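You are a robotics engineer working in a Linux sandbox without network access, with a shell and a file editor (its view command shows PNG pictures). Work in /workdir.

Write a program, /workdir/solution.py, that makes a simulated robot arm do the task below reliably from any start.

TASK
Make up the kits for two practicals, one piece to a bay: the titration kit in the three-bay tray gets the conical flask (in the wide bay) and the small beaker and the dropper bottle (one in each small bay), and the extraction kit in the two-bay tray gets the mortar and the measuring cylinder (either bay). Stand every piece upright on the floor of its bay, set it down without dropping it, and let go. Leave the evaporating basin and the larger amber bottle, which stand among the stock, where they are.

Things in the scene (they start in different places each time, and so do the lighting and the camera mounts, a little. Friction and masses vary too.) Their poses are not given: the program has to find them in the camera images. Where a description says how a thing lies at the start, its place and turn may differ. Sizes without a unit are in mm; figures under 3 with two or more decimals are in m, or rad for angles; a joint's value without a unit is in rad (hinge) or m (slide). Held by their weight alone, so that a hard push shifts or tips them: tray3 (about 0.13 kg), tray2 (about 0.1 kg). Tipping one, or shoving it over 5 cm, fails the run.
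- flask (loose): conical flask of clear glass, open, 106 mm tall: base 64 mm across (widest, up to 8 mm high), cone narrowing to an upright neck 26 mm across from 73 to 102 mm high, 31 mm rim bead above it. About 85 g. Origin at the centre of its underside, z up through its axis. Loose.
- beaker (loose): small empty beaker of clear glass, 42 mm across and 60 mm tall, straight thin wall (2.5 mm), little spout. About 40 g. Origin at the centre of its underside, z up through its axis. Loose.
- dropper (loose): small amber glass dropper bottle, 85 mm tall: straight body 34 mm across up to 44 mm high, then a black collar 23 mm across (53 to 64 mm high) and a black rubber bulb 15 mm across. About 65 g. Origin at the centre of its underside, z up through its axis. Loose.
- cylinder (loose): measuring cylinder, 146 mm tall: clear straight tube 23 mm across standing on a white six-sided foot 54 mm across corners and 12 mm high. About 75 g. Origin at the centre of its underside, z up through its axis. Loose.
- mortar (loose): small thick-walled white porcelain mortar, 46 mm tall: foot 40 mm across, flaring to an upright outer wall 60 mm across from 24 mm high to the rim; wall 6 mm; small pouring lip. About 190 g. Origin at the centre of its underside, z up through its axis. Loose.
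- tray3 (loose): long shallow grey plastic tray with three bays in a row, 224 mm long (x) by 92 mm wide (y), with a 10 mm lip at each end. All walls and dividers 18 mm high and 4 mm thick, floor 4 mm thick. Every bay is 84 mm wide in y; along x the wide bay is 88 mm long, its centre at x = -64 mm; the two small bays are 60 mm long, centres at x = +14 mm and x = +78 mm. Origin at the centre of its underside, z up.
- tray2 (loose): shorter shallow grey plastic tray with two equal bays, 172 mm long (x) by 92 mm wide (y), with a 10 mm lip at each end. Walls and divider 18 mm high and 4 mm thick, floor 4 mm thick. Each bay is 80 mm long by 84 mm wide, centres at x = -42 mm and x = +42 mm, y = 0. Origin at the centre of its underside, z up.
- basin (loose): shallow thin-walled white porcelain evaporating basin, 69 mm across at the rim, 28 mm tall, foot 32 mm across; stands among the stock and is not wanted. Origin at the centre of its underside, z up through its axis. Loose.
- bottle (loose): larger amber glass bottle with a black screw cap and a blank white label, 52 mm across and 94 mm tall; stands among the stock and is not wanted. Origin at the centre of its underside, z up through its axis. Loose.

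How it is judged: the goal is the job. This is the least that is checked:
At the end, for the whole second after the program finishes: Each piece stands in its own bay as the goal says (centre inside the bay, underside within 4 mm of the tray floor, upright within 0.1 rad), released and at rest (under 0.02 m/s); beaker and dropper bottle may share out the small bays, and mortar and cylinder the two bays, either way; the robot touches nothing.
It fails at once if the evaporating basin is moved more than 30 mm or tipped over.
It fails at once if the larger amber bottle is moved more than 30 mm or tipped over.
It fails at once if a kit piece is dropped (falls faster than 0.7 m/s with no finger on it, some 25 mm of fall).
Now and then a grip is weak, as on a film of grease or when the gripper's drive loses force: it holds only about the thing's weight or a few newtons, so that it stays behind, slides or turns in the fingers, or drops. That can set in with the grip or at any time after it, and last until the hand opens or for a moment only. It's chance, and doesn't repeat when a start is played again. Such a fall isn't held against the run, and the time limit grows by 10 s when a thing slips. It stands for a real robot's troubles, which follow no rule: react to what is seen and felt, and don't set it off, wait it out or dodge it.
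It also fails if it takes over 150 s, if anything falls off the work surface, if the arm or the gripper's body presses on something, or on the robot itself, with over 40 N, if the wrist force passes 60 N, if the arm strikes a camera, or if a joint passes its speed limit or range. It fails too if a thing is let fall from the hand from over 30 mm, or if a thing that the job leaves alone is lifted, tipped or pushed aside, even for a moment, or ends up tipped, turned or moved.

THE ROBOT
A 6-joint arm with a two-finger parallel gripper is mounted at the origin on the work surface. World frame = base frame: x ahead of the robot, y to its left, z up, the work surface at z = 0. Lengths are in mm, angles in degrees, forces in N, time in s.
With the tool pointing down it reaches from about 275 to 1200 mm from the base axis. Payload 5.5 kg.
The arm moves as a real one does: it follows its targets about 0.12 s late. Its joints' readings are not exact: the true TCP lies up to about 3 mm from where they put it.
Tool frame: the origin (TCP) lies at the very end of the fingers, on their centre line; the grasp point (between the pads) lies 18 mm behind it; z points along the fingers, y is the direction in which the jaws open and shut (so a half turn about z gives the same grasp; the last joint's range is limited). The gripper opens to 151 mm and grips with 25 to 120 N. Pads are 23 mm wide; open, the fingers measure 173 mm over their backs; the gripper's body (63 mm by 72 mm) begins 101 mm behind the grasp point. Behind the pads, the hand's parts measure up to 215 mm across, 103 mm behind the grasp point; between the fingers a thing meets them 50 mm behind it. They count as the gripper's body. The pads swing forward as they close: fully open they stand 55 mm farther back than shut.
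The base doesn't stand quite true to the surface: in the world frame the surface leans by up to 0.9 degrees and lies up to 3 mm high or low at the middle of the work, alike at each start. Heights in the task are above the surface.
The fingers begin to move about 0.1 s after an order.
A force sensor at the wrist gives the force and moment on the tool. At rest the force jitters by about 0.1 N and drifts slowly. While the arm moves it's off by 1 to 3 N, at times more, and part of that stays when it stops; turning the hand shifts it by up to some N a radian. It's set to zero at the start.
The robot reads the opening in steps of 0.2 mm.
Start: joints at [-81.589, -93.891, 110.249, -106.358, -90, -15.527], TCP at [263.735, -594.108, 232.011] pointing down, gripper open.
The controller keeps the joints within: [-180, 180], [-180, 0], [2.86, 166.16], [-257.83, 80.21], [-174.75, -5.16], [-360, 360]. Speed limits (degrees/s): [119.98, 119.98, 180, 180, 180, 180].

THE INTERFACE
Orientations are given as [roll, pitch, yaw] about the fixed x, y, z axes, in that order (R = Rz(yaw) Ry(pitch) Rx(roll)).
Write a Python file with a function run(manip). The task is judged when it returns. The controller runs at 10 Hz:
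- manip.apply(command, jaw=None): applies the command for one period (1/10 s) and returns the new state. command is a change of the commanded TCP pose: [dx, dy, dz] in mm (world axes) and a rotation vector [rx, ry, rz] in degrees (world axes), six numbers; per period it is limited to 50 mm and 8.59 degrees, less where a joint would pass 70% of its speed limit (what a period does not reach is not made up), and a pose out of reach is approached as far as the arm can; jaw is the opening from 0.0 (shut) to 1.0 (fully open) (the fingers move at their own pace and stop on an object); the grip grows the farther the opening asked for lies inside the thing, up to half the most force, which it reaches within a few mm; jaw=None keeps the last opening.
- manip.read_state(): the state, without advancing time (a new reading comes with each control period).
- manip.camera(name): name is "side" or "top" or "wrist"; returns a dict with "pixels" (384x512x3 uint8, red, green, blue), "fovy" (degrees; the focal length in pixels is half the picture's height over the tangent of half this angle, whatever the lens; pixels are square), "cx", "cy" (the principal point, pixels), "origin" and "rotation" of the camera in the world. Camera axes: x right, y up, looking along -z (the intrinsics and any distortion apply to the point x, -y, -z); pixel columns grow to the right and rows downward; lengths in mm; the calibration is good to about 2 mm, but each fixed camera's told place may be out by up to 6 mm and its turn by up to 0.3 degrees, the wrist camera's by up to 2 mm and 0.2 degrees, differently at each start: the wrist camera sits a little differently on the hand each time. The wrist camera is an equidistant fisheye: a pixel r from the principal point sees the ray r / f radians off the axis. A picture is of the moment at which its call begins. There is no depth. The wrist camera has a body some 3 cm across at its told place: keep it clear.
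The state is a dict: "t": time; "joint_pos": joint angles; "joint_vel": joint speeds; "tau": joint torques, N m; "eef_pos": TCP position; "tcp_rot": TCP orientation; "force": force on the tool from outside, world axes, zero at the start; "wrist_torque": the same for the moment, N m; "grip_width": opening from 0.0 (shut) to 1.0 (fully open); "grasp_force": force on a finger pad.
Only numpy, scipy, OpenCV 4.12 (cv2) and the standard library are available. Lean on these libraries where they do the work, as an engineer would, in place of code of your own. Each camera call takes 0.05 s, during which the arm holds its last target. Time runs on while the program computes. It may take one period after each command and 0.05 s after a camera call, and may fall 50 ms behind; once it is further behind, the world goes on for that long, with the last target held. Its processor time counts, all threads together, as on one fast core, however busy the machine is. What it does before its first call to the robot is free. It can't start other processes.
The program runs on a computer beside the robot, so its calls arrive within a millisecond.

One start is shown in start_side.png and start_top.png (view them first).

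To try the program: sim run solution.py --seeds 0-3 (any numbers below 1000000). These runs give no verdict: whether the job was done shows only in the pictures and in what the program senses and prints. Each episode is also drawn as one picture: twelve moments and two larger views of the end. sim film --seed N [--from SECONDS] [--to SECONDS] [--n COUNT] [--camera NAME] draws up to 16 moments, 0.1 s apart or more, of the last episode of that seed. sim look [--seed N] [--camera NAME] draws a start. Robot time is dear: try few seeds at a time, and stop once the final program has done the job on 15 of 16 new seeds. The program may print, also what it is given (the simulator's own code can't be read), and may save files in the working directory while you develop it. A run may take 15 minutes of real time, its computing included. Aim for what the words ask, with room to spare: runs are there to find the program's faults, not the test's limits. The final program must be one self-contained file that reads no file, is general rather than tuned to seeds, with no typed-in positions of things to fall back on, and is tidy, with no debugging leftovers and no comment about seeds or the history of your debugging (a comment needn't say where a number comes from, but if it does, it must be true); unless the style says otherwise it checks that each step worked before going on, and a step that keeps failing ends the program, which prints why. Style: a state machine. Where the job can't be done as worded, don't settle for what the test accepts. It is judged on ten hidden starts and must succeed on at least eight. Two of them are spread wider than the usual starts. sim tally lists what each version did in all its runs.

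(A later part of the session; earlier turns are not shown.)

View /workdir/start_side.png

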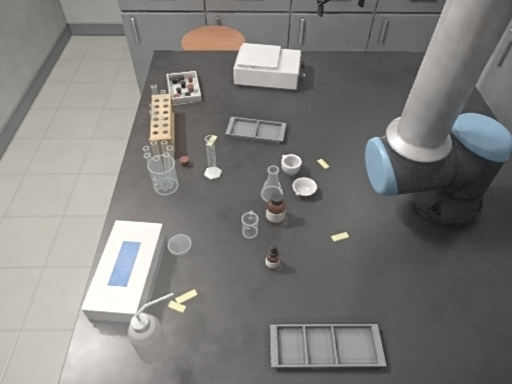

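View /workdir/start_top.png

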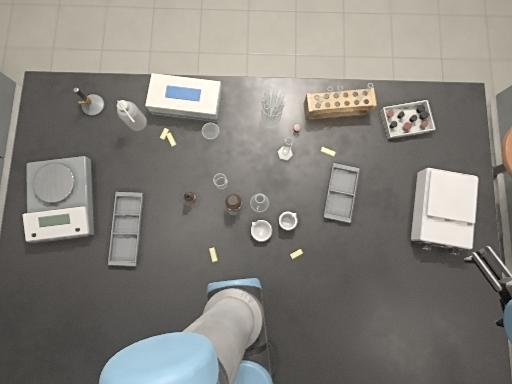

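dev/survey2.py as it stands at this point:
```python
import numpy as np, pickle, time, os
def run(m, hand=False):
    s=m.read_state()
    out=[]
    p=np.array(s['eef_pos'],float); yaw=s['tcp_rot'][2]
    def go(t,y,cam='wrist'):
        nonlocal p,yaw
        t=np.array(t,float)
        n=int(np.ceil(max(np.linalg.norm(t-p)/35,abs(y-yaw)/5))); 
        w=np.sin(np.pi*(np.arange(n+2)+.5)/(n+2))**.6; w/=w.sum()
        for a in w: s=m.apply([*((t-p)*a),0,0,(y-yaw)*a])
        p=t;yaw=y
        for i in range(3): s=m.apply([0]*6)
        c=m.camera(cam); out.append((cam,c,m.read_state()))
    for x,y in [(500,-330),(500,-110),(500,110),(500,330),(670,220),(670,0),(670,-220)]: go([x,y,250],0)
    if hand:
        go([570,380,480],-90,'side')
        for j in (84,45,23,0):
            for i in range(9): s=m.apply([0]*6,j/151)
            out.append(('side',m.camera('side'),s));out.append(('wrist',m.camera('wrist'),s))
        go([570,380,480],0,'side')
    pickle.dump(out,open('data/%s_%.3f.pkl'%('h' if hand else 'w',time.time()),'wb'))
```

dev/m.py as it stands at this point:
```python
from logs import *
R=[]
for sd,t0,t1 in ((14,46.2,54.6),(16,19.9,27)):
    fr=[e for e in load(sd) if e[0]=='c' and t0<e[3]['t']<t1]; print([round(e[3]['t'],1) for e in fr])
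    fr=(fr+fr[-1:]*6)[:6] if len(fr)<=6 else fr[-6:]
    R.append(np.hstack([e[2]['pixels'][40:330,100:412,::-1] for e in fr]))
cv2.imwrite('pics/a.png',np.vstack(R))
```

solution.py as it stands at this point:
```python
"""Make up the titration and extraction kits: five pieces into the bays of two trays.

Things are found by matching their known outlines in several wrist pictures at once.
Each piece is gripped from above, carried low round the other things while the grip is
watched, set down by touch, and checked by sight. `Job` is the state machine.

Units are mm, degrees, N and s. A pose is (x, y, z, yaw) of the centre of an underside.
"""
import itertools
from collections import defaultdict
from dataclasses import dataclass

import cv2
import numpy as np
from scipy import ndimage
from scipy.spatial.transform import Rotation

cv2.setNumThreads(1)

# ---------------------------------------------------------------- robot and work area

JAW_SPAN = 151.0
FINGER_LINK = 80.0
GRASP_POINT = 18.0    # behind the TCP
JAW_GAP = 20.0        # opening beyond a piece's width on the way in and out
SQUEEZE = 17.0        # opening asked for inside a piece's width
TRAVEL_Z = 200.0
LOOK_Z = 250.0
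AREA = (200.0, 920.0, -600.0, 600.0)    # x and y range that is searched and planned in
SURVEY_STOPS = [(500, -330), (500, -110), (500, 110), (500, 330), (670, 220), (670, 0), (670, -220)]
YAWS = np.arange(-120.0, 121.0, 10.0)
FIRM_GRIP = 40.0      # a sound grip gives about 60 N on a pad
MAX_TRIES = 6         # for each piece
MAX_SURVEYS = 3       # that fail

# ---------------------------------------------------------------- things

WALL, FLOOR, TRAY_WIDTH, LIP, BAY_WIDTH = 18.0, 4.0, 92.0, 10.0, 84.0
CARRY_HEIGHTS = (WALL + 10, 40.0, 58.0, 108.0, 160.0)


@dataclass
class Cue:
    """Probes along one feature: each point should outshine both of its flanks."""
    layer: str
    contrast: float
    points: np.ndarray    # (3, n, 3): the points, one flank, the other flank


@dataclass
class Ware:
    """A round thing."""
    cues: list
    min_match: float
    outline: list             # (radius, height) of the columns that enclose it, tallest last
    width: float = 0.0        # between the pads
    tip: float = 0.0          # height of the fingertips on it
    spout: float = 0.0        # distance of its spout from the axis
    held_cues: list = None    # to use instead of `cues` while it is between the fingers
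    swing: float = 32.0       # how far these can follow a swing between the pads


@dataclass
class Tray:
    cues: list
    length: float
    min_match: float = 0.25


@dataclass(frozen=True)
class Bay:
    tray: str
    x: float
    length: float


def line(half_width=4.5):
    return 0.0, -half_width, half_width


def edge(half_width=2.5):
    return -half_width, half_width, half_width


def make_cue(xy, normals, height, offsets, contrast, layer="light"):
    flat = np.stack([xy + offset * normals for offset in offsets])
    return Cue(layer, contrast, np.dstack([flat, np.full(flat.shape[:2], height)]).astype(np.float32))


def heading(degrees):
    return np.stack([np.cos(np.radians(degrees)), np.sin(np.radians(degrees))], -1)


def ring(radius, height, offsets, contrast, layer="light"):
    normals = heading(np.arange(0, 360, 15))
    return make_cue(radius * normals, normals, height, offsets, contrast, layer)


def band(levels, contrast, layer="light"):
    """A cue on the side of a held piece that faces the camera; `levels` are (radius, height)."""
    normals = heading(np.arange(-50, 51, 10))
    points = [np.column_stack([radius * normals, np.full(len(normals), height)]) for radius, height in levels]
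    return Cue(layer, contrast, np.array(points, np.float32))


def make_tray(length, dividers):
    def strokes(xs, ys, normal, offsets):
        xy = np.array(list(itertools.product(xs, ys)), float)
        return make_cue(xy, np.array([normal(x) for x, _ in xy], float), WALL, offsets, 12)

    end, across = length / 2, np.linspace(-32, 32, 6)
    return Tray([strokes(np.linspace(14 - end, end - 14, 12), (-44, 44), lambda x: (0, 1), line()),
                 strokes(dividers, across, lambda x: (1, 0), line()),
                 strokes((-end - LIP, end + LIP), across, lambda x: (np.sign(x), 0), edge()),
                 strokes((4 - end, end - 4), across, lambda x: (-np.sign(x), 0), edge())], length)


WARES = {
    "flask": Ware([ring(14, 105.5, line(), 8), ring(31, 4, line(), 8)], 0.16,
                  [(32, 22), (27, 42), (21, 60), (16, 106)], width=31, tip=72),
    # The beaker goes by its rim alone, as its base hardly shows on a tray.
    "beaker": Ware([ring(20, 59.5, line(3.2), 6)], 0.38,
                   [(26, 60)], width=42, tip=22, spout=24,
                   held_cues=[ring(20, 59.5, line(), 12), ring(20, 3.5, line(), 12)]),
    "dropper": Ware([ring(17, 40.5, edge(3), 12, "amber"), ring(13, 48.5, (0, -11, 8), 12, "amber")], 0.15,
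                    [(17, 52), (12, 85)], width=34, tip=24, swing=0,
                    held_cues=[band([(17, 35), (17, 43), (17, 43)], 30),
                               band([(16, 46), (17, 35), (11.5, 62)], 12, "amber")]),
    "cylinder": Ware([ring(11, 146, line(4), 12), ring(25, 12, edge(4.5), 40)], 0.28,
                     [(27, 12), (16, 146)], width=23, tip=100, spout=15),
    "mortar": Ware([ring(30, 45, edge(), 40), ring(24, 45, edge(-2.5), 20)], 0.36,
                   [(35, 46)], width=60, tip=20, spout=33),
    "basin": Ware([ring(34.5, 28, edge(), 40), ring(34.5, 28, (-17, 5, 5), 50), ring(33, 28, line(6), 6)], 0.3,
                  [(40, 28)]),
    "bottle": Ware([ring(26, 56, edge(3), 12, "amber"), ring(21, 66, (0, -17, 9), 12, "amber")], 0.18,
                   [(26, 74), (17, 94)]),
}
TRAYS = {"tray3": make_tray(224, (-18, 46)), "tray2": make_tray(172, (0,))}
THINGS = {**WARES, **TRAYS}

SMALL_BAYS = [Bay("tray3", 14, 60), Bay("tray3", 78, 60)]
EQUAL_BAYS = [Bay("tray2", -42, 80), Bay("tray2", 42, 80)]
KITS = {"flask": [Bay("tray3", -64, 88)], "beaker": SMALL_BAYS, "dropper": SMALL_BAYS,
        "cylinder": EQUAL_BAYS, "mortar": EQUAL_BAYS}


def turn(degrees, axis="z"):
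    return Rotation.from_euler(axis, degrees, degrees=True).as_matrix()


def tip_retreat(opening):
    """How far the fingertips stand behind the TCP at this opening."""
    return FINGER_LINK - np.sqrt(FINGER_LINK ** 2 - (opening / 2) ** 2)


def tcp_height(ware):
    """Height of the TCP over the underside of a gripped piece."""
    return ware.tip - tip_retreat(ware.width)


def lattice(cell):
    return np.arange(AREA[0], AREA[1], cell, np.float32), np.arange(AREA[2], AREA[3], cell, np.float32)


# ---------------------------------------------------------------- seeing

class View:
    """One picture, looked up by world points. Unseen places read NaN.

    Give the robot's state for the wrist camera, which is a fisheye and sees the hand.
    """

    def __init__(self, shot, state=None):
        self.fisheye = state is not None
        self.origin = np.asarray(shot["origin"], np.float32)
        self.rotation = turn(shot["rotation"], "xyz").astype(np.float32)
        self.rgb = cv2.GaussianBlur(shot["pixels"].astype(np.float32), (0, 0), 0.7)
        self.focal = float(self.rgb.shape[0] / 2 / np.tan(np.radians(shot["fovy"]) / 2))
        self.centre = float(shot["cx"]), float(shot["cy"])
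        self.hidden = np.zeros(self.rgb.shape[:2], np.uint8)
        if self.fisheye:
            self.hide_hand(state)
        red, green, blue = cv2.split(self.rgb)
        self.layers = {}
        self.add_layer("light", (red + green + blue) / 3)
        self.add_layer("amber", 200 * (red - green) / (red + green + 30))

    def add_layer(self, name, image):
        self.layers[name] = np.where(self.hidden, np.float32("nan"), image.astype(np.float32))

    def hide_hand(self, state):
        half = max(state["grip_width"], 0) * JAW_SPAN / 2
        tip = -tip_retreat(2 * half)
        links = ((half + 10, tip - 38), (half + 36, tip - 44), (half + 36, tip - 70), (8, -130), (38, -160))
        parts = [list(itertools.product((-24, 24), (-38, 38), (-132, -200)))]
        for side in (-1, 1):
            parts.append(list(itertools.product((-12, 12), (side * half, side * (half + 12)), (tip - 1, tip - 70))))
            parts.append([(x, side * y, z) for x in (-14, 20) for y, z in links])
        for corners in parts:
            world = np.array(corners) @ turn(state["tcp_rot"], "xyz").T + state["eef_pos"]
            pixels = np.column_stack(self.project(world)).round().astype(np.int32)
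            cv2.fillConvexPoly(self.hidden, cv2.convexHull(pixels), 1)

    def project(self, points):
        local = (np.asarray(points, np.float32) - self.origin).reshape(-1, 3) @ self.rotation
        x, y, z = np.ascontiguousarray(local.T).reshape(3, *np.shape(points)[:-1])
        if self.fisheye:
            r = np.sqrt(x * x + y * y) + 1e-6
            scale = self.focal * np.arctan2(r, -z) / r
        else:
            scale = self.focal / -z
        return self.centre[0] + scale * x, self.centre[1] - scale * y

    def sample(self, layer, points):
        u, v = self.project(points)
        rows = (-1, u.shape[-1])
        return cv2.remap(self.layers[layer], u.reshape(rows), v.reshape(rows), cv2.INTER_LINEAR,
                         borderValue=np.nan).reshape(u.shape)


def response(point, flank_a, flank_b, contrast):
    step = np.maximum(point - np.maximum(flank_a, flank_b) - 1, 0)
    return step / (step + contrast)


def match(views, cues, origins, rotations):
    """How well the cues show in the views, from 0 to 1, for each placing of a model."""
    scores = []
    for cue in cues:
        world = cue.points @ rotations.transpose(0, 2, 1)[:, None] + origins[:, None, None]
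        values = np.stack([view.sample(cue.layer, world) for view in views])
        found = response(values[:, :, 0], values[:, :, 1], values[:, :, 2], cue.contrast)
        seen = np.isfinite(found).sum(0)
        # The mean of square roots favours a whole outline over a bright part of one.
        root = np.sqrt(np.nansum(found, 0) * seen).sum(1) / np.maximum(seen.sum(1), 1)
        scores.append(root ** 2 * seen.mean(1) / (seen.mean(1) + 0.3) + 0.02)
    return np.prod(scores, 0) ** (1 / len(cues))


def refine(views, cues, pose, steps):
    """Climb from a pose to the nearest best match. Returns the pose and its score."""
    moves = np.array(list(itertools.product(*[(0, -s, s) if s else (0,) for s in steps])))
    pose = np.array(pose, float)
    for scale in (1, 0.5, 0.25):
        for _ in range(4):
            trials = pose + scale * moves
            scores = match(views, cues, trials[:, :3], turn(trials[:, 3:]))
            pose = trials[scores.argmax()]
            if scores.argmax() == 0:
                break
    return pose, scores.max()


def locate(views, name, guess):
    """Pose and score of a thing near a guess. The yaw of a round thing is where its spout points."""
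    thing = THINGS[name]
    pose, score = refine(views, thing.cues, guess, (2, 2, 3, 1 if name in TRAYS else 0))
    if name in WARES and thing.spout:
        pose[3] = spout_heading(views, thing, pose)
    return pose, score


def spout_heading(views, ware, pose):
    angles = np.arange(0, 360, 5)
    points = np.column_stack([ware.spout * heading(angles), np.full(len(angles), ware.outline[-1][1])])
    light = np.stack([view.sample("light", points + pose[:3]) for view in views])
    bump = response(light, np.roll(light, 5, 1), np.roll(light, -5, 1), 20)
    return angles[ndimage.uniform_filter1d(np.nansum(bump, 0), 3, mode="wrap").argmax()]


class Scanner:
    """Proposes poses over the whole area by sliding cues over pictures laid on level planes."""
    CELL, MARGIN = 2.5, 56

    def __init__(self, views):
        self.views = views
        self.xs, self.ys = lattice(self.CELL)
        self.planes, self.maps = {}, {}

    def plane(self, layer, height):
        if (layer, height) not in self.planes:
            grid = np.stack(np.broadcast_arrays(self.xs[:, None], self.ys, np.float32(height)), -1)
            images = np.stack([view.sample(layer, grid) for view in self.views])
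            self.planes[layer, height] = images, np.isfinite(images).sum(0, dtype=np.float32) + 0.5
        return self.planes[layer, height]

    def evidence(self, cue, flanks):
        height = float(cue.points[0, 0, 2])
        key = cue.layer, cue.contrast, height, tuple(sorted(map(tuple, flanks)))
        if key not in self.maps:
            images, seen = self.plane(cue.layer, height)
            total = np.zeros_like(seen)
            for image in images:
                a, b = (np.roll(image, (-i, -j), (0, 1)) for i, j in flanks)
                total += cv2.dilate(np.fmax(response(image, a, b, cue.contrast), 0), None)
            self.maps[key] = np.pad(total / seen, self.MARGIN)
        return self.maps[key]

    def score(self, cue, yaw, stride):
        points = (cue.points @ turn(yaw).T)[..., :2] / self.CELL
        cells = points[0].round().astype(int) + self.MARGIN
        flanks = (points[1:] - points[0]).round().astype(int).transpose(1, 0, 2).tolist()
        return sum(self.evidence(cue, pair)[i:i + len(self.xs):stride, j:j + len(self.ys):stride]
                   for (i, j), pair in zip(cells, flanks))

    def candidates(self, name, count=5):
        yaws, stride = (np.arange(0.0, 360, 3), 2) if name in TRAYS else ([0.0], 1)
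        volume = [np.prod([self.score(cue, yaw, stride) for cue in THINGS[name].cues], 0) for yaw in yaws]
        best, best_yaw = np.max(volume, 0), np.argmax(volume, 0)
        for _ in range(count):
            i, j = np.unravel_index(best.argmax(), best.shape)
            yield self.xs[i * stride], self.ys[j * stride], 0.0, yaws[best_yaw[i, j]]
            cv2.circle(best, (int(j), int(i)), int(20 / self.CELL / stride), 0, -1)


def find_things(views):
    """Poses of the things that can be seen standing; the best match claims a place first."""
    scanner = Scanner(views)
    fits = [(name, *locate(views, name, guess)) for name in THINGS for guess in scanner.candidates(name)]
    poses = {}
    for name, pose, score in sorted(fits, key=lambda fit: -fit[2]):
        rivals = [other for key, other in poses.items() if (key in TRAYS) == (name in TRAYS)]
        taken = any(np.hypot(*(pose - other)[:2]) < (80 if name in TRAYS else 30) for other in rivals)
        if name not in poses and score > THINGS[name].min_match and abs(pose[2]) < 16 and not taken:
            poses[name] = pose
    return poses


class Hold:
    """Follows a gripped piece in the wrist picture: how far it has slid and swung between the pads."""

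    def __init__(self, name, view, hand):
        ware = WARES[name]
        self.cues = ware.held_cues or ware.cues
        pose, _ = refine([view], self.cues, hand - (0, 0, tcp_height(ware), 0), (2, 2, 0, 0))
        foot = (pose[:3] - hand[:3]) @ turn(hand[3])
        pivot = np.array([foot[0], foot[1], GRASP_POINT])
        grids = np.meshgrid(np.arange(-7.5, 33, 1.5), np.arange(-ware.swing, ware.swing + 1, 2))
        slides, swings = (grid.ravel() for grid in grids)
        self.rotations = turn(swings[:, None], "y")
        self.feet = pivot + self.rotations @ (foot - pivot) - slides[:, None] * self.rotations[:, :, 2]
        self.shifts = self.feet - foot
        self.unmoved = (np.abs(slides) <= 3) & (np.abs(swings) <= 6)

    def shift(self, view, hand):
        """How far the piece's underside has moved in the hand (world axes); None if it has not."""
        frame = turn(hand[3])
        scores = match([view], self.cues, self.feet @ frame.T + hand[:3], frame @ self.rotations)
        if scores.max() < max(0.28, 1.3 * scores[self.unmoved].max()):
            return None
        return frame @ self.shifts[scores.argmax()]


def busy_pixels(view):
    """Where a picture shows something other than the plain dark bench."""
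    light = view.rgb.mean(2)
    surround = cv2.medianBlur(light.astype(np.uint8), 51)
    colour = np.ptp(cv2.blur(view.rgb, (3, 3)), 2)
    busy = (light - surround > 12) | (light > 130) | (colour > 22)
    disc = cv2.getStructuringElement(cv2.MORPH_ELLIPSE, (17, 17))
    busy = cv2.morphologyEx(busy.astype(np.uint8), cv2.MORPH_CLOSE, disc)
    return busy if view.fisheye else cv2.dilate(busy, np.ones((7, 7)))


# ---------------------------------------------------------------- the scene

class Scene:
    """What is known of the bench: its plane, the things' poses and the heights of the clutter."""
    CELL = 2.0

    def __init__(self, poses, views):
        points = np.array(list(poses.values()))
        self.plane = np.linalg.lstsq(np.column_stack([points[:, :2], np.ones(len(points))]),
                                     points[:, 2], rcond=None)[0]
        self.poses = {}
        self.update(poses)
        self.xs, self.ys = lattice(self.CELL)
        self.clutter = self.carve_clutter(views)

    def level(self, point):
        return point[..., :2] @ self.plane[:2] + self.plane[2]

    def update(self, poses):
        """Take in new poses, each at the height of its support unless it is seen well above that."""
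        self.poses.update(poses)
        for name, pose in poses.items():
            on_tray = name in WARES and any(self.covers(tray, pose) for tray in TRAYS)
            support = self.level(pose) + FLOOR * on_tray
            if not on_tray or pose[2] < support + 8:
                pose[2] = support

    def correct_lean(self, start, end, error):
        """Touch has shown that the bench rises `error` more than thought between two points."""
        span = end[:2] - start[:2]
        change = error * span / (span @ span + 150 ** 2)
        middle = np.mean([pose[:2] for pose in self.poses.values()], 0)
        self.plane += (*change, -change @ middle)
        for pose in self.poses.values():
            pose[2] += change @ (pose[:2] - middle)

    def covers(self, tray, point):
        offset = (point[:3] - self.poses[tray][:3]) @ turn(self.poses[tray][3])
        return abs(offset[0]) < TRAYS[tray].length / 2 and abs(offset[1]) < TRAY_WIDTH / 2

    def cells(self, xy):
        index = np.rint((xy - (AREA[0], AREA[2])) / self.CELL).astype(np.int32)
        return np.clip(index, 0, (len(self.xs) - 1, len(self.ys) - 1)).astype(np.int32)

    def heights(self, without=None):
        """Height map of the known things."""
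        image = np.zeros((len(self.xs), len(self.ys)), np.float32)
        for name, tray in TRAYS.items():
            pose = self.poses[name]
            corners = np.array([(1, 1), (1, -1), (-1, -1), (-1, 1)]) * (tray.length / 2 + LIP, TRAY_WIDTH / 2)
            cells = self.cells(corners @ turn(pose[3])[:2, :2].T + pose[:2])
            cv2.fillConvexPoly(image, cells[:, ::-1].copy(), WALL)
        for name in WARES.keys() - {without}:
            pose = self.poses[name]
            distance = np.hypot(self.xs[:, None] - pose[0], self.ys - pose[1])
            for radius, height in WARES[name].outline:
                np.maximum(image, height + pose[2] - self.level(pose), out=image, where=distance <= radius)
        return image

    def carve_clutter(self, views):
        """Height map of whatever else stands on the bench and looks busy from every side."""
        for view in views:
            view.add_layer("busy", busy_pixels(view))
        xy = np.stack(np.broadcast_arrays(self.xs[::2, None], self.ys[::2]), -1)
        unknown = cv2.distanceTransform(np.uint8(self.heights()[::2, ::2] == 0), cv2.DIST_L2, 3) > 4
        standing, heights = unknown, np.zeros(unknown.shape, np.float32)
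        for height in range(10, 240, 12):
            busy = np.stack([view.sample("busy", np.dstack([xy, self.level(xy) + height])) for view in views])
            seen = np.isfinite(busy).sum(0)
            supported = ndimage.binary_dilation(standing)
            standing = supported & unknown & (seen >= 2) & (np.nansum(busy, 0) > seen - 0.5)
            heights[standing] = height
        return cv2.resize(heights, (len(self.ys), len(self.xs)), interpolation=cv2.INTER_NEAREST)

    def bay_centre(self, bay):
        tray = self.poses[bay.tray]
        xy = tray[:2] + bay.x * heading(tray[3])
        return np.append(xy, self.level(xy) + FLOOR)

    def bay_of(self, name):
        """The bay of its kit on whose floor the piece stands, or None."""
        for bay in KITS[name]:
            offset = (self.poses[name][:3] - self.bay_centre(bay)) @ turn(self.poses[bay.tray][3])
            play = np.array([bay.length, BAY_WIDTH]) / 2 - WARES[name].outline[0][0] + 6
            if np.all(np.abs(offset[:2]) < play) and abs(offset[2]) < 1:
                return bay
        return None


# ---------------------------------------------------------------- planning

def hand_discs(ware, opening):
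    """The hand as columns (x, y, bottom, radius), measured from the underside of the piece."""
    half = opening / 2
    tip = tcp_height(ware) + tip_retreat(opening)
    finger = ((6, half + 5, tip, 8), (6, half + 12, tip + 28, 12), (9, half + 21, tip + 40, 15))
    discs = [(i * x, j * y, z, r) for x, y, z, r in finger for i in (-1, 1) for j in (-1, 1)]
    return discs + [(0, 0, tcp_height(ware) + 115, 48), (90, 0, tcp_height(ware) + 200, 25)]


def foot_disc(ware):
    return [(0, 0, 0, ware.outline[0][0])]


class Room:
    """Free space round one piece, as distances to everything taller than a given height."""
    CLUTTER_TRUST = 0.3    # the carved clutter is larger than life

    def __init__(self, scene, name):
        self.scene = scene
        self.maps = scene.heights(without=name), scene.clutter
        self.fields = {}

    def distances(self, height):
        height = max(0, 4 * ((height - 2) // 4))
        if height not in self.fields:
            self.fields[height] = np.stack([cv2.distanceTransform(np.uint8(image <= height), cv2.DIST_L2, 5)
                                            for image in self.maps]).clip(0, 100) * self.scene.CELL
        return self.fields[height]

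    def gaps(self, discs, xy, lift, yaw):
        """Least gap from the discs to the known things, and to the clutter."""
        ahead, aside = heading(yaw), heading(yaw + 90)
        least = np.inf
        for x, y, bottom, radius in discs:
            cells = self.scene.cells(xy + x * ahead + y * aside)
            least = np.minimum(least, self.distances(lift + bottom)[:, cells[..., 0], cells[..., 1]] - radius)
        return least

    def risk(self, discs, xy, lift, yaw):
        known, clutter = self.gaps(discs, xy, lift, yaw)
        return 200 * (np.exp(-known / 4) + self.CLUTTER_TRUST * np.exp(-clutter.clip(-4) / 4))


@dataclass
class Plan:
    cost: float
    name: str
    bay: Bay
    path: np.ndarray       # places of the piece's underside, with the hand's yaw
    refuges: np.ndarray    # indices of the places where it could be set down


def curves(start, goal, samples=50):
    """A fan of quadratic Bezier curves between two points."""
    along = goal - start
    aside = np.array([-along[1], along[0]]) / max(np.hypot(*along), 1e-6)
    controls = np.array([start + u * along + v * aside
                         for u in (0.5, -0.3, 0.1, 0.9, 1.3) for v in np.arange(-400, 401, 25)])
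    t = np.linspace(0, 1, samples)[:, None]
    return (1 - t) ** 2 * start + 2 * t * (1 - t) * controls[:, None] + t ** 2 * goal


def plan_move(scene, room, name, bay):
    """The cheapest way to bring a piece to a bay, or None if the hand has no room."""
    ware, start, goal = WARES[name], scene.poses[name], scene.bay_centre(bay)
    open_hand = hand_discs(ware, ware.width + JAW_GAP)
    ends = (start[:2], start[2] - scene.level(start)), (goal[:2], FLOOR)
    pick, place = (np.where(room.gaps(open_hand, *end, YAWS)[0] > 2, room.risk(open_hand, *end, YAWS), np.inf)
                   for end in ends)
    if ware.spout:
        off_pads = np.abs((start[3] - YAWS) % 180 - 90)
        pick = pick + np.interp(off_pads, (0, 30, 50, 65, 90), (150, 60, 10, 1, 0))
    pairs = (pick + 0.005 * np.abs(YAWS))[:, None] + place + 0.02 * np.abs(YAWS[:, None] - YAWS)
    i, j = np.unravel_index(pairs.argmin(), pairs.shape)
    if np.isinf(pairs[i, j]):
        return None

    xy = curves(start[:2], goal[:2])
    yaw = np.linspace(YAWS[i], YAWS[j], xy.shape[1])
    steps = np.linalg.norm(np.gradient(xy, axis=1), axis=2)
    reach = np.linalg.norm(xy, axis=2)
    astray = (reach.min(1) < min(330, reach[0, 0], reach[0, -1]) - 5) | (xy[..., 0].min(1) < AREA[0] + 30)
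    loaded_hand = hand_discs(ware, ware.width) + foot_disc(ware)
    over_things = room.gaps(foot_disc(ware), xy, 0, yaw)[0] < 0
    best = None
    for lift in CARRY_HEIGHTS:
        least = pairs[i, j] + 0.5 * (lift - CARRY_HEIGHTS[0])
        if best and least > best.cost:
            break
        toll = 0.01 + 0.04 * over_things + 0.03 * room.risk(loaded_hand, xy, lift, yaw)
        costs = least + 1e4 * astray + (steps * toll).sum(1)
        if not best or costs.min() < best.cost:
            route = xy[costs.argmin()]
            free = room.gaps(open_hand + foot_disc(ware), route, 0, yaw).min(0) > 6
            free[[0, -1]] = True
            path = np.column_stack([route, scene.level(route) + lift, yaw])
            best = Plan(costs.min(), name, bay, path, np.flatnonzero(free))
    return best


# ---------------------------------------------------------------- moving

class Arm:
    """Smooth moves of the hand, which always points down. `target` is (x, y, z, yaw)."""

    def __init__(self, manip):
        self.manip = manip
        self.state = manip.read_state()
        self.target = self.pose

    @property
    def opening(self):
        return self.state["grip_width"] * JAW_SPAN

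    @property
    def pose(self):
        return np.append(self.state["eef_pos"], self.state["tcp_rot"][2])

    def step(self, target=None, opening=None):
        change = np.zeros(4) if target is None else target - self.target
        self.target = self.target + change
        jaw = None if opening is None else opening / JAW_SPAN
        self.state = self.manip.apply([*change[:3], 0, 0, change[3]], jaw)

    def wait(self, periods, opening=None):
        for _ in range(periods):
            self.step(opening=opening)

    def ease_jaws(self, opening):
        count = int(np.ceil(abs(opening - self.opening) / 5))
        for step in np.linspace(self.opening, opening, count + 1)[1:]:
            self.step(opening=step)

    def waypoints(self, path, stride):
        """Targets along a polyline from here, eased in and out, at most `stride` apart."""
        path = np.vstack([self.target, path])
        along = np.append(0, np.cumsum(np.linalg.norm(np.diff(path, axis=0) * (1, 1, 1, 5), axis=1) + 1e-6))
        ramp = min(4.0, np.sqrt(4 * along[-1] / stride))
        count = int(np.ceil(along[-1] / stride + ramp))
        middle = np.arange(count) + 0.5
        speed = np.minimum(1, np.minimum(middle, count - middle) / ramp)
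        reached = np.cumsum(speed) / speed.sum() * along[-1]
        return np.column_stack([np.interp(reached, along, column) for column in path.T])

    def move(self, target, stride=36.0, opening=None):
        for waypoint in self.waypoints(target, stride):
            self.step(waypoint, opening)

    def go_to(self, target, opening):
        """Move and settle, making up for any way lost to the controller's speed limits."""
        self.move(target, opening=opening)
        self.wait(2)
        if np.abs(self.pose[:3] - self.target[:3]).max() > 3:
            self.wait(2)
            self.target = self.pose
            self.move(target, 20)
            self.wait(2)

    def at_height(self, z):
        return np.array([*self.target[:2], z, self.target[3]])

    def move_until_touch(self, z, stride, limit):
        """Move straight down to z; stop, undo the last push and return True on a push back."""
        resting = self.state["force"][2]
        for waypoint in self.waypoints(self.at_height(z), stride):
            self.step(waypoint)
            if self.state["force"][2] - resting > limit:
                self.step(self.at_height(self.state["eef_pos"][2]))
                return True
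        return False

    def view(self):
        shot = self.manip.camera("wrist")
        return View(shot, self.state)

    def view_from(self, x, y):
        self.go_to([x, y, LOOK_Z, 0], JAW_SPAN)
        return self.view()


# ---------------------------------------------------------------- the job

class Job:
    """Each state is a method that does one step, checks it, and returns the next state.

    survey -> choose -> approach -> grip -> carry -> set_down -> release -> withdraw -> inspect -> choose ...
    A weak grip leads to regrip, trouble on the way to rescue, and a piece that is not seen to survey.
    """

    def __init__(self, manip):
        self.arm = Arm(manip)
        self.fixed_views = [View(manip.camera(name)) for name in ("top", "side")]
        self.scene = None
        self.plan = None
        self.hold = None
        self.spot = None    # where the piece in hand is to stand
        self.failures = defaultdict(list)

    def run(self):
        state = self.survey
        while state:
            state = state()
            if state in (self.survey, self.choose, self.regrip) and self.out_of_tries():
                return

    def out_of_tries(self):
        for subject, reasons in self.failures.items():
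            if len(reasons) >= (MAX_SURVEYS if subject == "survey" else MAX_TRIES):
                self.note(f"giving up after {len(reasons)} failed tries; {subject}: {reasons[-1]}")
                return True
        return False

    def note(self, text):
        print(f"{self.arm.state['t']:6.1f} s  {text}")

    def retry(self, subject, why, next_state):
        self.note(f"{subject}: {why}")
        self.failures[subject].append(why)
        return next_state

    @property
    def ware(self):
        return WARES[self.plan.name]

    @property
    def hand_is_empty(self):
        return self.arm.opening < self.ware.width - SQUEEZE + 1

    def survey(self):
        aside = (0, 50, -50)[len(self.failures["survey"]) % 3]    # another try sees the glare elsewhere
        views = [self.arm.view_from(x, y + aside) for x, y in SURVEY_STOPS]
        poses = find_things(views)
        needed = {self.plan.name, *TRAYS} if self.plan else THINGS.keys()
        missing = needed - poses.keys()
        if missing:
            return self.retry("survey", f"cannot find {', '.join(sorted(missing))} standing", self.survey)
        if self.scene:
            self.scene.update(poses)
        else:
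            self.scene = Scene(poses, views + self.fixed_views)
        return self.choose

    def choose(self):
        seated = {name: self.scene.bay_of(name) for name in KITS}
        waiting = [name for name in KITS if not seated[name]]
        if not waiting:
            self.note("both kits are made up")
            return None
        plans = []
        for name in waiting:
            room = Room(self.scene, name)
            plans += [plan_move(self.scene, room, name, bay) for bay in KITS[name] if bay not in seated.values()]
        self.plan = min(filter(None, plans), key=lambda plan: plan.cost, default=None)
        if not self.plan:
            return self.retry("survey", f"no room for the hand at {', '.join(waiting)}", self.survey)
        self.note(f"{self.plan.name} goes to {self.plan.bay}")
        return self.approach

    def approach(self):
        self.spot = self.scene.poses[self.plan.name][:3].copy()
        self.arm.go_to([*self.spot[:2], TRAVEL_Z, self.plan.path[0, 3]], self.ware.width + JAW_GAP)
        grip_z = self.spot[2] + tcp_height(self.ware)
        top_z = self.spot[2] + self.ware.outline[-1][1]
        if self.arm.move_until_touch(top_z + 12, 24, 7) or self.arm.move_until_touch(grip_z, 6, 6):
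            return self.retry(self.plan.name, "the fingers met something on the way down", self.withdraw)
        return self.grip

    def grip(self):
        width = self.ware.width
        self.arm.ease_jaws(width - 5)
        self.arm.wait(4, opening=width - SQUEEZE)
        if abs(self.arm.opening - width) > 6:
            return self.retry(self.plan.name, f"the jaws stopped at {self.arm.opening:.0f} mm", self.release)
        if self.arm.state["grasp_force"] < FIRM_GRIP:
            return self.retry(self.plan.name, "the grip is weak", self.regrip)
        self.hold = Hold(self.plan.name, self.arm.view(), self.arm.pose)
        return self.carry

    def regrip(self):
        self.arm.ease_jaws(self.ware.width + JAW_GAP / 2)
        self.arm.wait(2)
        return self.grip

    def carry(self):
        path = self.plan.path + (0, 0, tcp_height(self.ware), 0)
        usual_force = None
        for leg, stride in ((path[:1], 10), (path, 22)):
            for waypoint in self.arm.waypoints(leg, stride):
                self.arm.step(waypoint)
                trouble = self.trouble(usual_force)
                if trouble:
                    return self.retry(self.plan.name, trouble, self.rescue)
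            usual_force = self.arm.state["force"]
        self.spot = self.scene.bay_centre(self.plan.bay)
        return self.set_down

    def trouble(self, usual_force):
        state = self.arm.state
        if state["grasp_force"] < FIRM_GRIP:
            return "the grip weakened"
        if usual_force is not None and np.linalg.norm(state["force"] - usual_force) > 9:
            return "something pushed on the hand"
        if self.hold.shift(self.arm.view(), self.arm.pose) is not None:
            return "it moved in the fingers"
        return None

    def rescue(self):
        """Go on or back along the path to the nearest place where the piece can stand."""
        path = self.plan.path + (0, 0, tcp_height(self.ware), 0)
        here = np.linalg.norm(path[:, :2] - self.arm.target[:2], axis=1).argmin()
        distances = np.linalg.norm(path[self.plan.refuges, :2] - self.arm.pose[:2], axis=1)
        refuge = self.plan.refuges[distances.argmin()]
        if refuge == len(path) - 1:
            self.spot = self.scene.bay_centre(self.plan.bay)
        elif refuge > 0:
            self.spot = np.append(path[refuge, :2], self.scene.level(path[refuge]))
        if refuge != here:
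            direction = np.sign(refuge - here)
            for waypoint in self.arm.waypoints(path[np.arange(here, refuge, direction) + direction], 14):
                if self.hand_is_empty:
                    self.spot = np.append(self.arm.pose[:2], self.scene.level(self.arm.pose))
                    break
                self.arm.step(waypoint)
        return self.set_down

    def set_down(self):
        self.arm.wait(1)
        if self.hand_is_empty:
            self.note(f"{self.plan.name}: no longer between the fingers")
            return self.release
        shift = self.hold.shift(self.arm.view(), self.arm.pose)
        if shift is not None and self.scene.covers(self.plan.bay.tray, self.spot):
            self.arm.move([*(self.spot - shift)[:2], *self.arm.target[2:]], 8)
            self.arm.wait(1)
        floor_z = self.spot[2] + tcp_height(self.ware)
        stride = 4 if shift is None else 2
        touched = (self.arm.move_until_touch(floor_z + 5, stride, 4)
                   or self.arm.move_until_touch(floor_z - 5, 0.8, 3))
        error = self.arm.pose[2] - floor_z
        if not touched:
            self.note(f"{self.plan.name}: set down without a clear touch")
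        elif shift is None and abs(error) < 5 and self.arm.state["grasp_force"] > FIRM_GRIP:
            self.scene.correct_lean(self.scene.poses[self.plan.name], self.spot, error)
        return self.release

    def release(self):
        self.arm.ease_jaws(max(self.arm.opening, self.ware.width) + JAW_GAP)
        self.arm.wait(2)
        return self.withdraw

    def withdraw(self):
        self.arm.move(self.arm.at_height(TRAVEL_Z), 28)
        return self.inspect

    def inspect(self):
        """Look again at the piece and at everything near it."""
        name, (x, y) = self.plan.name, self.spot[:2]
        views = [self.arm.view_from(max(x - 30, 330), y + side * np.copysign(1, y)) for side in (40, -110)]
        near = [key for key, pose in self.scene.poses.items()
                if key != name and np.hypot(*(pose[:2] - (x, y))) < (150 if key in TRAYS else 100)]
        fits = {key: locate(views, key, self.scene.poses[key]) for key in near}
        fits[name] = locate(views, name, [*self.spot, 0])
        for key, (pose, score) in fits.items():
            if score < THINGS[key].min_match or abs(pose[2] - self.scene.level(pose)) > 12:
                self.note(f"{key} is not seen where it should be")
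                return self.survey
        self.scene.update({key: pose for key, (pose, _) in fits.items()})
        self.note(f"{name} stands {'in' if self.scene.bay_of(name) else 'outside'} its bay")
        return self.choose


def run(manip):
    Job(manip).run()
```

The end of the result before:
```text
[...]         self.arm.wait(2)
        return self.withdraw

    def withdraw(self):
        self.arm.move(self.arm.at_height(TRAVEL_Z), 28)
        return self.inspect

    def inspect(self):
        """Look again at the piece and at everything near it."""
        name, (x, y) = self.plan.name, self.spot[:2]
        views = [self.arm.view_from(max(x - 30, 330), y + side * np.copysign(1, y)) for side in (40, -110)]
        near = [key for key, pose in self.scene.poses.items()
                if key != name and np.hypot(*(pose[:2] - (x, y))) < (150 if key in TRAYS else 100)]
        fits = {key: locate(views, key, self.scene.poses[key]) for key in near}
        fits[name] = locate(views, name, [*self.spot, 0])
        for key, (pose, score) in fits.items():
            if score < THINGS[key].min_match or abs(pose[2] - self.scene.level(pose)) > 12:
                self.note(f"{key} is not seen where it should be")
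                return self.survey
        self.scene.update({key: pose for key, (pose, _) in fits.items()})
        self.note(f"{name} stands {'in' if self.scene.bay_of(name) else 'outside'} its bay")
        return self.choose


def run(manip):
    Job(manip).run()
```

```bash
cd /workdir; python3 - <<'E'
s=open('solution.py').read()
def rep(a,b):
    global s
    assert s.count(a)==1,a
    s=s.replace(a,b)
rep('''def line(half_width=4.5):
''','''def line(half_width=4.5):
    """Offsets of a point and its flanks across a bright line."""
''')
rep('''def edge(half_width=2.5):
''','''def edge(half_width=2.5):
    """Offsets across an edge that is bright on the inside (on the outside if negative)."""
''')
rep('''        usual_force = None
        for leg''','''        usual_opening, usual_force = self.arm.opening, None
        for leg''')
rep("self.trouble(usual_force)","self.trouble(usual_opening, usual_force)")
rep("def trouble(self, usual_force):","def trouble(self, usual_opening, usual_force):")
rep('''            return "the grip weakened"
''','''            return "the grip weakened"
        if abs(self.arm.opening - usual_opening) > 3:
            return "the jaws moved"
''')
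rep('''        if self.scene:
            self.scene.update(poses)
''','''        for name in THINGS.keys() - poses.keys():
            self.note(f"{name} is not seen now; keeping its last known place")
        if self.scene:
            self.scene.update(poses)
''')
open('solution.py','w').write(s)
E
sim run solution.py --seeds 100-103 2>&1 | grep -v -E "goes to|printed"; sim run solution.py --seeds 104-107 2>&1 | grep -v -E "goes to|printed"
```

```text
seed 100: ran (99.07 s, 3.62 s of it while the program computed)
  peaks (forces smoothed over 0.04 s; joint_speed as a share of its limit): {'wrist_N': 14.72, 'joint_speed': 0.4}
      17.2 s  dropper: the grip is weak
      27.2 s  dropper stands in its bay
      39.7 s  flask stands in its bay
      53.9 s  cylinder stands in its bay
      59.8 s  beaker: the grip weakened
      63.0 s  beaker: set down without a clear touch
      66.7 s  beaker stands outside its bay
      81.9 s  beaker stands in its bay
      97.7 s  mortar stands in its bay
      97.7 s  both kits are made up
seed 101: ran (109.41 s, 7.41 s of it while the program computed)
  peaks (forces smoothed over 0.04 s; joint_speed as a share of its limit): {'wrist_N': 15.57, 'joint_speed': 0.4}
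      10.1 s  survey: cannot find beaker standing
      21.6 s  survey: cannot find beaker standing
      48.5 s  cylinder stands in its bay
      62.1 s  flask stands in its bay
      76.2 s  beaker stands in its bay
      91.5 s  dropper stands in its bay
     108.1 s  mortar stands in its bay
     108.1 s  both kits are made up
seed 102: ran (89.96 s, 4.01 s of it while the program computed)
  peaks (forces smoothed over 0.04 s; joint_speed as a share of its limit): {'wrist_N': 15.51, 'joint_speed': 0.39}
      27.4 s  beaker stands in its bay
      42.9 s  cylinder stands in its bay
      57.5 s  flask stands in its bay
      72.0 s  mortar stands in its bay
      88.6 s  dropper stands in its bay
      88.6 s  both kits are made up
seed 103: ran (110.02 s, 4.08 s of it while the program computed)
  peaks (forces smoothed over 0.04 s; joint_speed as a share of its limit): {'wrist_N': 15.07, 'joint_speed': 0.44}
      27.9 s  mortar stands in its bay
      33.4 s  dropper: the grip is weak
      44.5 s  dropper stands in its bay
      60.4 s  flask stands in its bay
      76.7 s  beaker stands in its bay
      81.6 s  cylinder: the grip is weak
      84.0 s  cylinder: the grip weakened
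      87.6 s  cylinder: set down without a clear touch
      92.0 s  cylinder stands outside its bay
     108.7 s  cylinder stands in its bay
     108.7 s  both kits are made up
seed 100 drawn, picture: /workdir/pics/film_52_100.png
seed 101 drawn, picture: /workdir/pics/film_52_101.png
seed 102 drawn, picture: /workdir/pics/film_52_102.png
seed 103 drawn, picture: /workdir/pics/film_52_103.png
4 run
seed 104: ran (90.67 s, 3.77 s of it while the program computed)
  peaks (forces smoothed over 0.04 s; joint_speed as a share of its limit): {'wrist_N': 15.58, 'joint_speed': 0.42}
      27.3 s  dropper stands in its bay
      42.6 s  mortar stands in its bay
      58.2 s  cylinder stands in its bay
      74.0 s  beaker stands in its bay
      89.3 s  flask stands in its bay
      89.3 s  both kits are made up
seed 105: ran (91.91 s, 3.76 s of it while the program computed)
  peaks (forces smoothed over 0.04 s; joint_speed as a share of its limit): {'wrist_N': 14.81, 'joint_speed': 0.44}
      26.1 s  cylinder stands in its bay
      41.8 s  dropper stands in its bay
      56.5 s  flask stands in its bay
      73.3 s  mortar stands in its bay
      90.6 s  beaker stands in its bay
      90.6 s  both kits are made up
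seed 106: ran (103.28 s, 3.88 s of it while the program computed)
  peaks (forces smoothed over 0.04 s; joint_speed as a share of its limit): {'wrist_N': 16.08, 'joint_speed': 0.4}
      29.7 s  dropper stands in its bay
      44.6 s  cylinder stands in its bay
      60.8 s  beaker stands in its bay
      76.5 s  mortar stands in its bay
      80.6 s  flask: the grip is weak
      82.3 s  flask: the grip weakened
      87.4 s  flask stands outside its bay
      91.2 s  flask: the grip is weak
     101.9 s  flask stands in its bay
     101.9 s  both kits are made up
seed 107: ran (89.09 s, 3.64 s of it while the program computed)
  peaks (forces smoothed over 0.04 s; joint_speed as a share of its limit): {'wrist_N': 14.17, 'joint_speed': 0.42}
      27.3 s  dropper stands in its bay
      41.3 s  cylinder stands in its bay
      55.4 s  flask stands in its bay
      72.3 s  beaker stands in its bay
      87.7 s  mortar stands in its bay
      87.7 s  both kits are made up
seed 104 drawn, picture: /workdir/pics/film_56_104.png
seed 105 drawn, picture: /workdir/pics/film_56_105.png
seed 106 drawn, picture: /workdir/pics/film_56_106.png
seed 107 drawn, picture: /workdir/pics/film_56_107.png
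4 run
```

```bash
cd /workdir; sim run dev/survey2.py --seeds 101 | head -1; mv data/w_1* data/w101.pkl; cat > dev/m.py <<'E'
import sys; sys.path.insert(0,'.')
from solution import *
import pickle
o=pickle.load(open('data/w101.pkl','rb'))[:7]; V=[View(c,s) for n,c,s in o]; S=Scanner(V)
for n in THINGS:
    F=[locate(V,n,g) for g in S.candidates(n)]; print(n,[(p.round().tolist(),round(float(s),2)) for p,s in F][:3])
    if n=='beaker': p=F[0][0]; print([match([v],WARES[n].cues,p[None,:3],np.eye(3)[None]).round(2) for v in V])
cv2.imwrite('pics/a.png',np.vstack([np.hstack([o[i][1]['pixels'][:300,:,::-1] for i in r]) for r in ((0,1,2),(3,5,6))]))
E
python3 dev/m.py
```

View /workdir/pics/a.png

```text
seed 101: ran (10.65 s)
flask [([546.0, -157.0, 2.0, 0.0], 0.44), ([800.0, -17.0, 2.0, 0.0], 0.13), ([802.0, -39.0, 0.0, 0.0], 0.09)]
beaker [([438.0, -116.0, 0.0, 170.0], 0.35), ([676.0, -178.0, 1.0, 65.0], 0.14), ([837.0, -466.0, -5.0, 160.0], 0.15)]
[array([0.45]), array([0.59]), array([0.02]), array([0.04]), array([0.02]), array([0.02]), array([0.02])]
dropper [([576.0, 32.0, 2.0, 0.0], 0.38), ([413.0, 95.0, 0.0, 0.0], 0.15), ([848.0, -479.0, -2.0, 0.0], 0.09)]
cylinder [([670.0, 196.0, 4.0, 20.0], 0.62), ([787.0, -524.0, -2.0, 140.0], 0.18), ([846.0, -510.0, 2.0, 235.0], 0.19)]
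mortar [([680.0, -181.0, 2.0, 75.0], 0.67), ([838.0, -489.0, -6.0, 140.0], 0.28), ([790.0, -536.0, -11.0, 230.0], 0.26)]
basin [([690.0, 8.0, 3.0, 0.0], 0.58), ([682.0, -182.0, 8.0, 0.0], 0.32), ([760.0, 158.0, -2.0, 0.0], 0.25)]
bottle [([412.0, 93.0, -2.0, 0.0], 0.36), ([579.0, 28.0, 2.0, 0.0], 0.13), ([850.0, -459.0, 0.0, 0.0], 0.07)]
tray3 [([532.0, -336.0, 1.0, -0.0], 0.41), ([624.0, 314.0, -4.0, 356.0], 0.21), ([560.0, -337.0, 1.0, 180.0], 0.23)]
tray2 [([604.0, 314.0, 2.0, 177.0], 0.53), ([649.0, 268.0, 3.0, 88.0], 0.22), ([560.0, 360.0, 2.0, 268.0], 0.19)]
```

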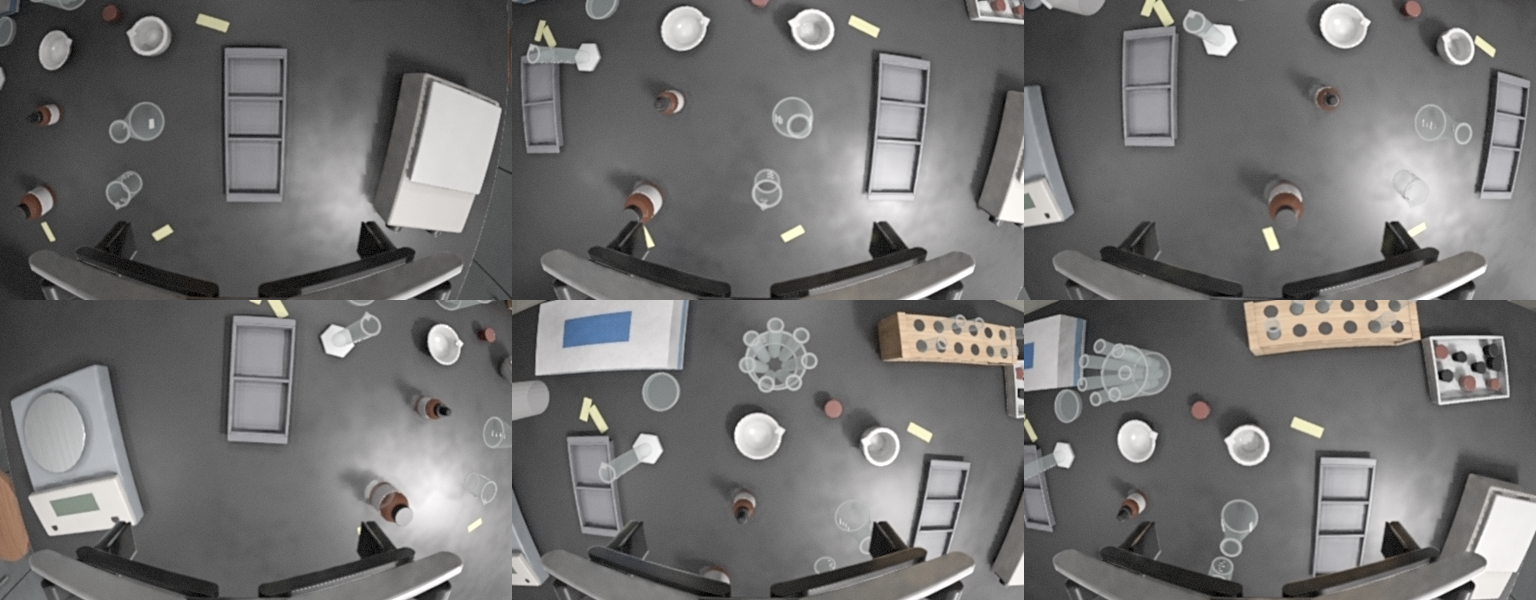

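```bash
cd /workdir; cat > dev/m.py <<'E'
import sys; sys.path.insert(0,'.')
from solution import *
import pickle,copy
n,c,s=pickle.load(open('data/w101.pkl','rb'))[0]
def views(stops):
    V=[]
    for x,y in stops:
        d=np.array([x,y,250])-s['eef_pos']; c2=dict(c,origin=c['origin']+d); s2=dict(s,eef_pos=s['eef_pos']+d); V.append(View(c2,s2))
    return V
for stops in (SURVEY_STOPS,[(440,-330),(440,-110),(440,110),(440,330),(620,300),(620,100),(620,-100),(620,-300)],[(420,-330),(420,-110),(420,110),(420,330),(640,300),(640,100),(640,-100),(640,-300)]):
    V=views(stops); print(stops)
    for x in range(850,249,-50):
        print(x,'   '.join(''.join(str(sum(np.isfinite(v.sample('light',np.array([[x,y,z]],float)))[0] for v in V)) for y in range(-500,501,50)) for z in (18,60,146)))
E
python3 dev/m.py
```

```text
[(500, -330), (500, -110), (500, 110), (500, 330), (670, 220), (670, 0), (670, -220)]
850 222223333333333322221   122222333333333222221   111222223333322222111
800 223333344333443333222   122322333333433222221   111222233333322222111
750 334444456555654434333   233334444555444332332   121223233353322322121
700 445566677777776665444   344556667777766654443   232334455565554333232
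650 445566677777776665444   444556667777766654443   234445566676665444332
600 445566677777776665444   444566667777766654444   234445656575665544332
550 445666677757776566534   443566577757765565434   133334553554455432321
500 335555666656665555433   333355556555564554233   233324443444334322331
450 334444555555555444422   333444344444443344223   333334443444334422332
400 334443444444444334432   334434444444333344323   232233422242123431232
350 343334442333333433442   323333332322223243312   311332112200211121112
300 333322321122112312332   132212210000002111221   321333122200221123112
250 332122100000000121122   233312220000002211231   313333122200121123312
[(440, -330), (440, -110), (440, 110), (440, 330), (620, 300), (620, 100), (620, -100), (620, -300)]
850 223333444444443333222   211221133223321222122   011001100221011101110
800 223333444444443333222   222333344444443333222   122223333444333322221
750 224433454444454334322   222333344444443333222   122223333444333322221
700 335444565666565444433   332444445565544443333   122224333444333422221
650 446666788888887666544   444666678888876665444   133334455565554333332
600 446666788888887666544   445666778888876665444   344456667787666544442
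550 456667788888887766554   445666778888877665544   334455667687756654443
500 356657787788777765654   345656786788667655543   232445455654544443322
450 445566777666676655543   334555676566556645442   332334344544443333222
400 334455655555555554433   234434454444444433332   333344444544443333223
350 344444544444444444343   334444554444444443433   233233423343224332222
300 344335542444334543343   323434442322224342323   222223212211211221122
250 234324432122123432332   123422232111123122321   322333232212211222122
[(420, -330), (420, -110), (420, 110), (420, 330), (640, 300), (640, 100), (640, -100), (640, -300)]
850 223333444444443333222   222333344444443333222   111111112222211111111
800 223333444444444333322   222333344444443333222   122223333444333322221
750 224333444444444333322   222333344444443333222   122223333444333322221
700 334444455555554444333   322443345545543443223   122223333444333322221
650 446666788888887666544   433554467767764454334   133224443565344322331
600 456667788888887666544   445666778888876665444   344456667787766554443
550 456667788888887766554   445666778888877665544   234345655576545543342
500 356657787788777765654   344556666666666555433   232334344443433332222
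450 345556775666566654543   233545565555545544432   332334344543443333222
400 334344544444444443333   333444454444444433332   323333444444444333323
350 344444544444444444333   334444454444444443333   243344434444444433332
300 345435542444444443343   334534552444334443433   233334233344323432322
250 334334432222233433332   223442433122133324321   322333232212211232123
```

```bash
cd /workdir; python3 - <<'E'
s=open('solution.py').read()
def rep(a,b):
    global s
    assert s.count(a)==1,a
    s=s.replace(a,b)
rep("SURVEY_STOPS = [(500, -330), (500, -110), (500, 110), (500, 330), (670, 220), (670, 0), (670, -220)]",
    "SURVEY_STOPS = [(435, y) for y in (-330, -110, 110, 330)] + [(630, y) for y in (300, 100, -100, -300)]")
rep('''    swing: float = 32.0       # how far these can follow a swing between the pads
''','''    swing: float = 32.0       # how far these can follow a swing between the pads
    bay_match: float = 0.0    # a higher bar for a close look into a bay, whose shading can mimic it
''')
rep('''line(3.2), 6)], 0.38,
                   [(26, 60)], width=42, tip=22, spout=24,''','''line(3.2), 6)], 0.24,
                   [(26, 60)], width=42, tip=22, spout=24, bay_match=0.36,''')
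rep('''            if score < THINGS[key].min_match or abs(pose[2] - self.scene.level(pose)) > 12:
''','''            least = THINGS[key].min_match
            if key in WARES and self.scene.on_tray(pose):
                least = max(least, WARES[key].bay_match)
            if score < least or abs(pose[2] - self.scene.level(pose)) > 12:
''')
rep("on_tray = name in WARES and any(self.covers(tray, pose) for tray in TRAYS)","on_tray = name in WARES and self.on_tray(pose)")
a=s.index("    def covers("); b=s.index("    def cells(")
s=s[:a]+'''    def on_tray(self, point):
        for name, tray in TRAYS.items():
            offset = (point[:3] - self.poses[name][:3]) @ turn(self.poses[name][3])
            if abs(offset[0]) < tray.length / 2 and abs(offset[1]) < TRAY_WIDTH / 2:
                return True
        return False

'''+s[b:]
rep("self.scene.covers(self.plan.bay.tray, self.spot)","self.scene.on_tray(self.spot)")
open('solution.py','w').write(s)
E
grep -n covers solution.py; python3 dev/t3.py | cut -c1-60 | tail -3
for b in 200-203 204-207; do sim run solution.py --seeds $b 2>&1 | grep -v -E "goes to|printed|stands in its"; done
```

```text
data/w08.pkl 9 4.7 0.4 1.5 ['cylinder 6 h28 y30>30', 'beaker
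data/w09.pkl 9 4.5 0.4 1.6 ['cylinder 5 h28 y10>10', 'flask 
data/w101.pkl 9 4.4 0.4 1.5 ['cylinder 4 h28 y20>20', 'beake
seed 200: ran (96.1 s, 3.95 s of it while the program computed)
  peaks (forces smoothed over 0.04 s; joint_speed as a share of its limit): {'wrist_N': 15.23, 'joint_speed': 0.41}
      94.8 s  both kits are made up
seed 201: ran (91.17 s, 3.97 s of it while the program computed)
  peaks (forces smoothed over 0.04 s; joint_speed as a share of its limit): {'wrist_N': 19.33, 'joint_speed': 0.42}
      89.8 s  both kits are made up
seed 202: ran (92.33 s, 4.08 s of it while the program computed)
  peaks (forces smoothed over 0.04 s; joint_speed as a share of its limit): {'wrist_N': 15.82, 'joint_speed': 0.4}
      91.0 s  both kits are made up
seed 203: ran (93.04 s, 4.09 s of it while the program computed)
  peaks (forces smoothed over 0.04 s; joint_speed as a share of its limit): {'wrist_N': 15.76, 'joint_speed': 0.41}
      19.2 s  beaker: the grip is weak
      20.5 s  beaker: the grip is weak
      91.7 s  both kits are made up
seed 200 drawn, picture: /workdir/pics/film_61_200.png
seed 201 drawn, picture: /workdir/pics/film_61_201.png
seed 202 drawn, picture: /workdir/pics/film_61_202.png
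seed 203 drawn, picture: /workdir/pics/film_61_203.png
4 run
seed 204: ran (93.81 s, 4.01 s of it while the program computed)
  peaks (forces smoothed over 0.04 s; joint_speed as a share of its limit): {'wrist_N': 14.67, 'joint_speed': 0.41}
      92.5 s  both kits are made up
seed 205: ran (92.17 s, 3.73 s of it while the program computed)
  peaks (forces smoothed over 0.04 s; joint_speed as a share of its limit): {'wrist_N': 18.24, 'joint_speed': 0.4}
      90.8 s  both kits are made up
seed 206: ran (98.14 s, 3.59 s of it while the program computed)
  peaks (forces smoothed over 0.04 s; joint_speed as a share of its limit): {'wrist_N': 13.72, 'joint_speed': 0.37}
      18.9 s  beaker: the grip is weak
      52.0 s  dropper: the grip is weak
      96.8 s  both kits are made up
seed 207: ran (96.97 s, 3.77 s of it while the program computed)
  peaks (forces smoothed over 0.04 s; joint_speed as a share of its limit): {'wrist_N': 16.05, 'joint_speed': 0.42}
      95.6 s  both kits are made up
seed 204 drawn, picture: /workdir/pics/film_65_204.png
seed 205 drawn, picture: /workdir/pics/film_65_205.png
seed 206 drawn, picture: /workdir/pics/film_65_206.png
seed 207 drawn, picture: /workdir/pics/film_65_207.png
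4 run
```

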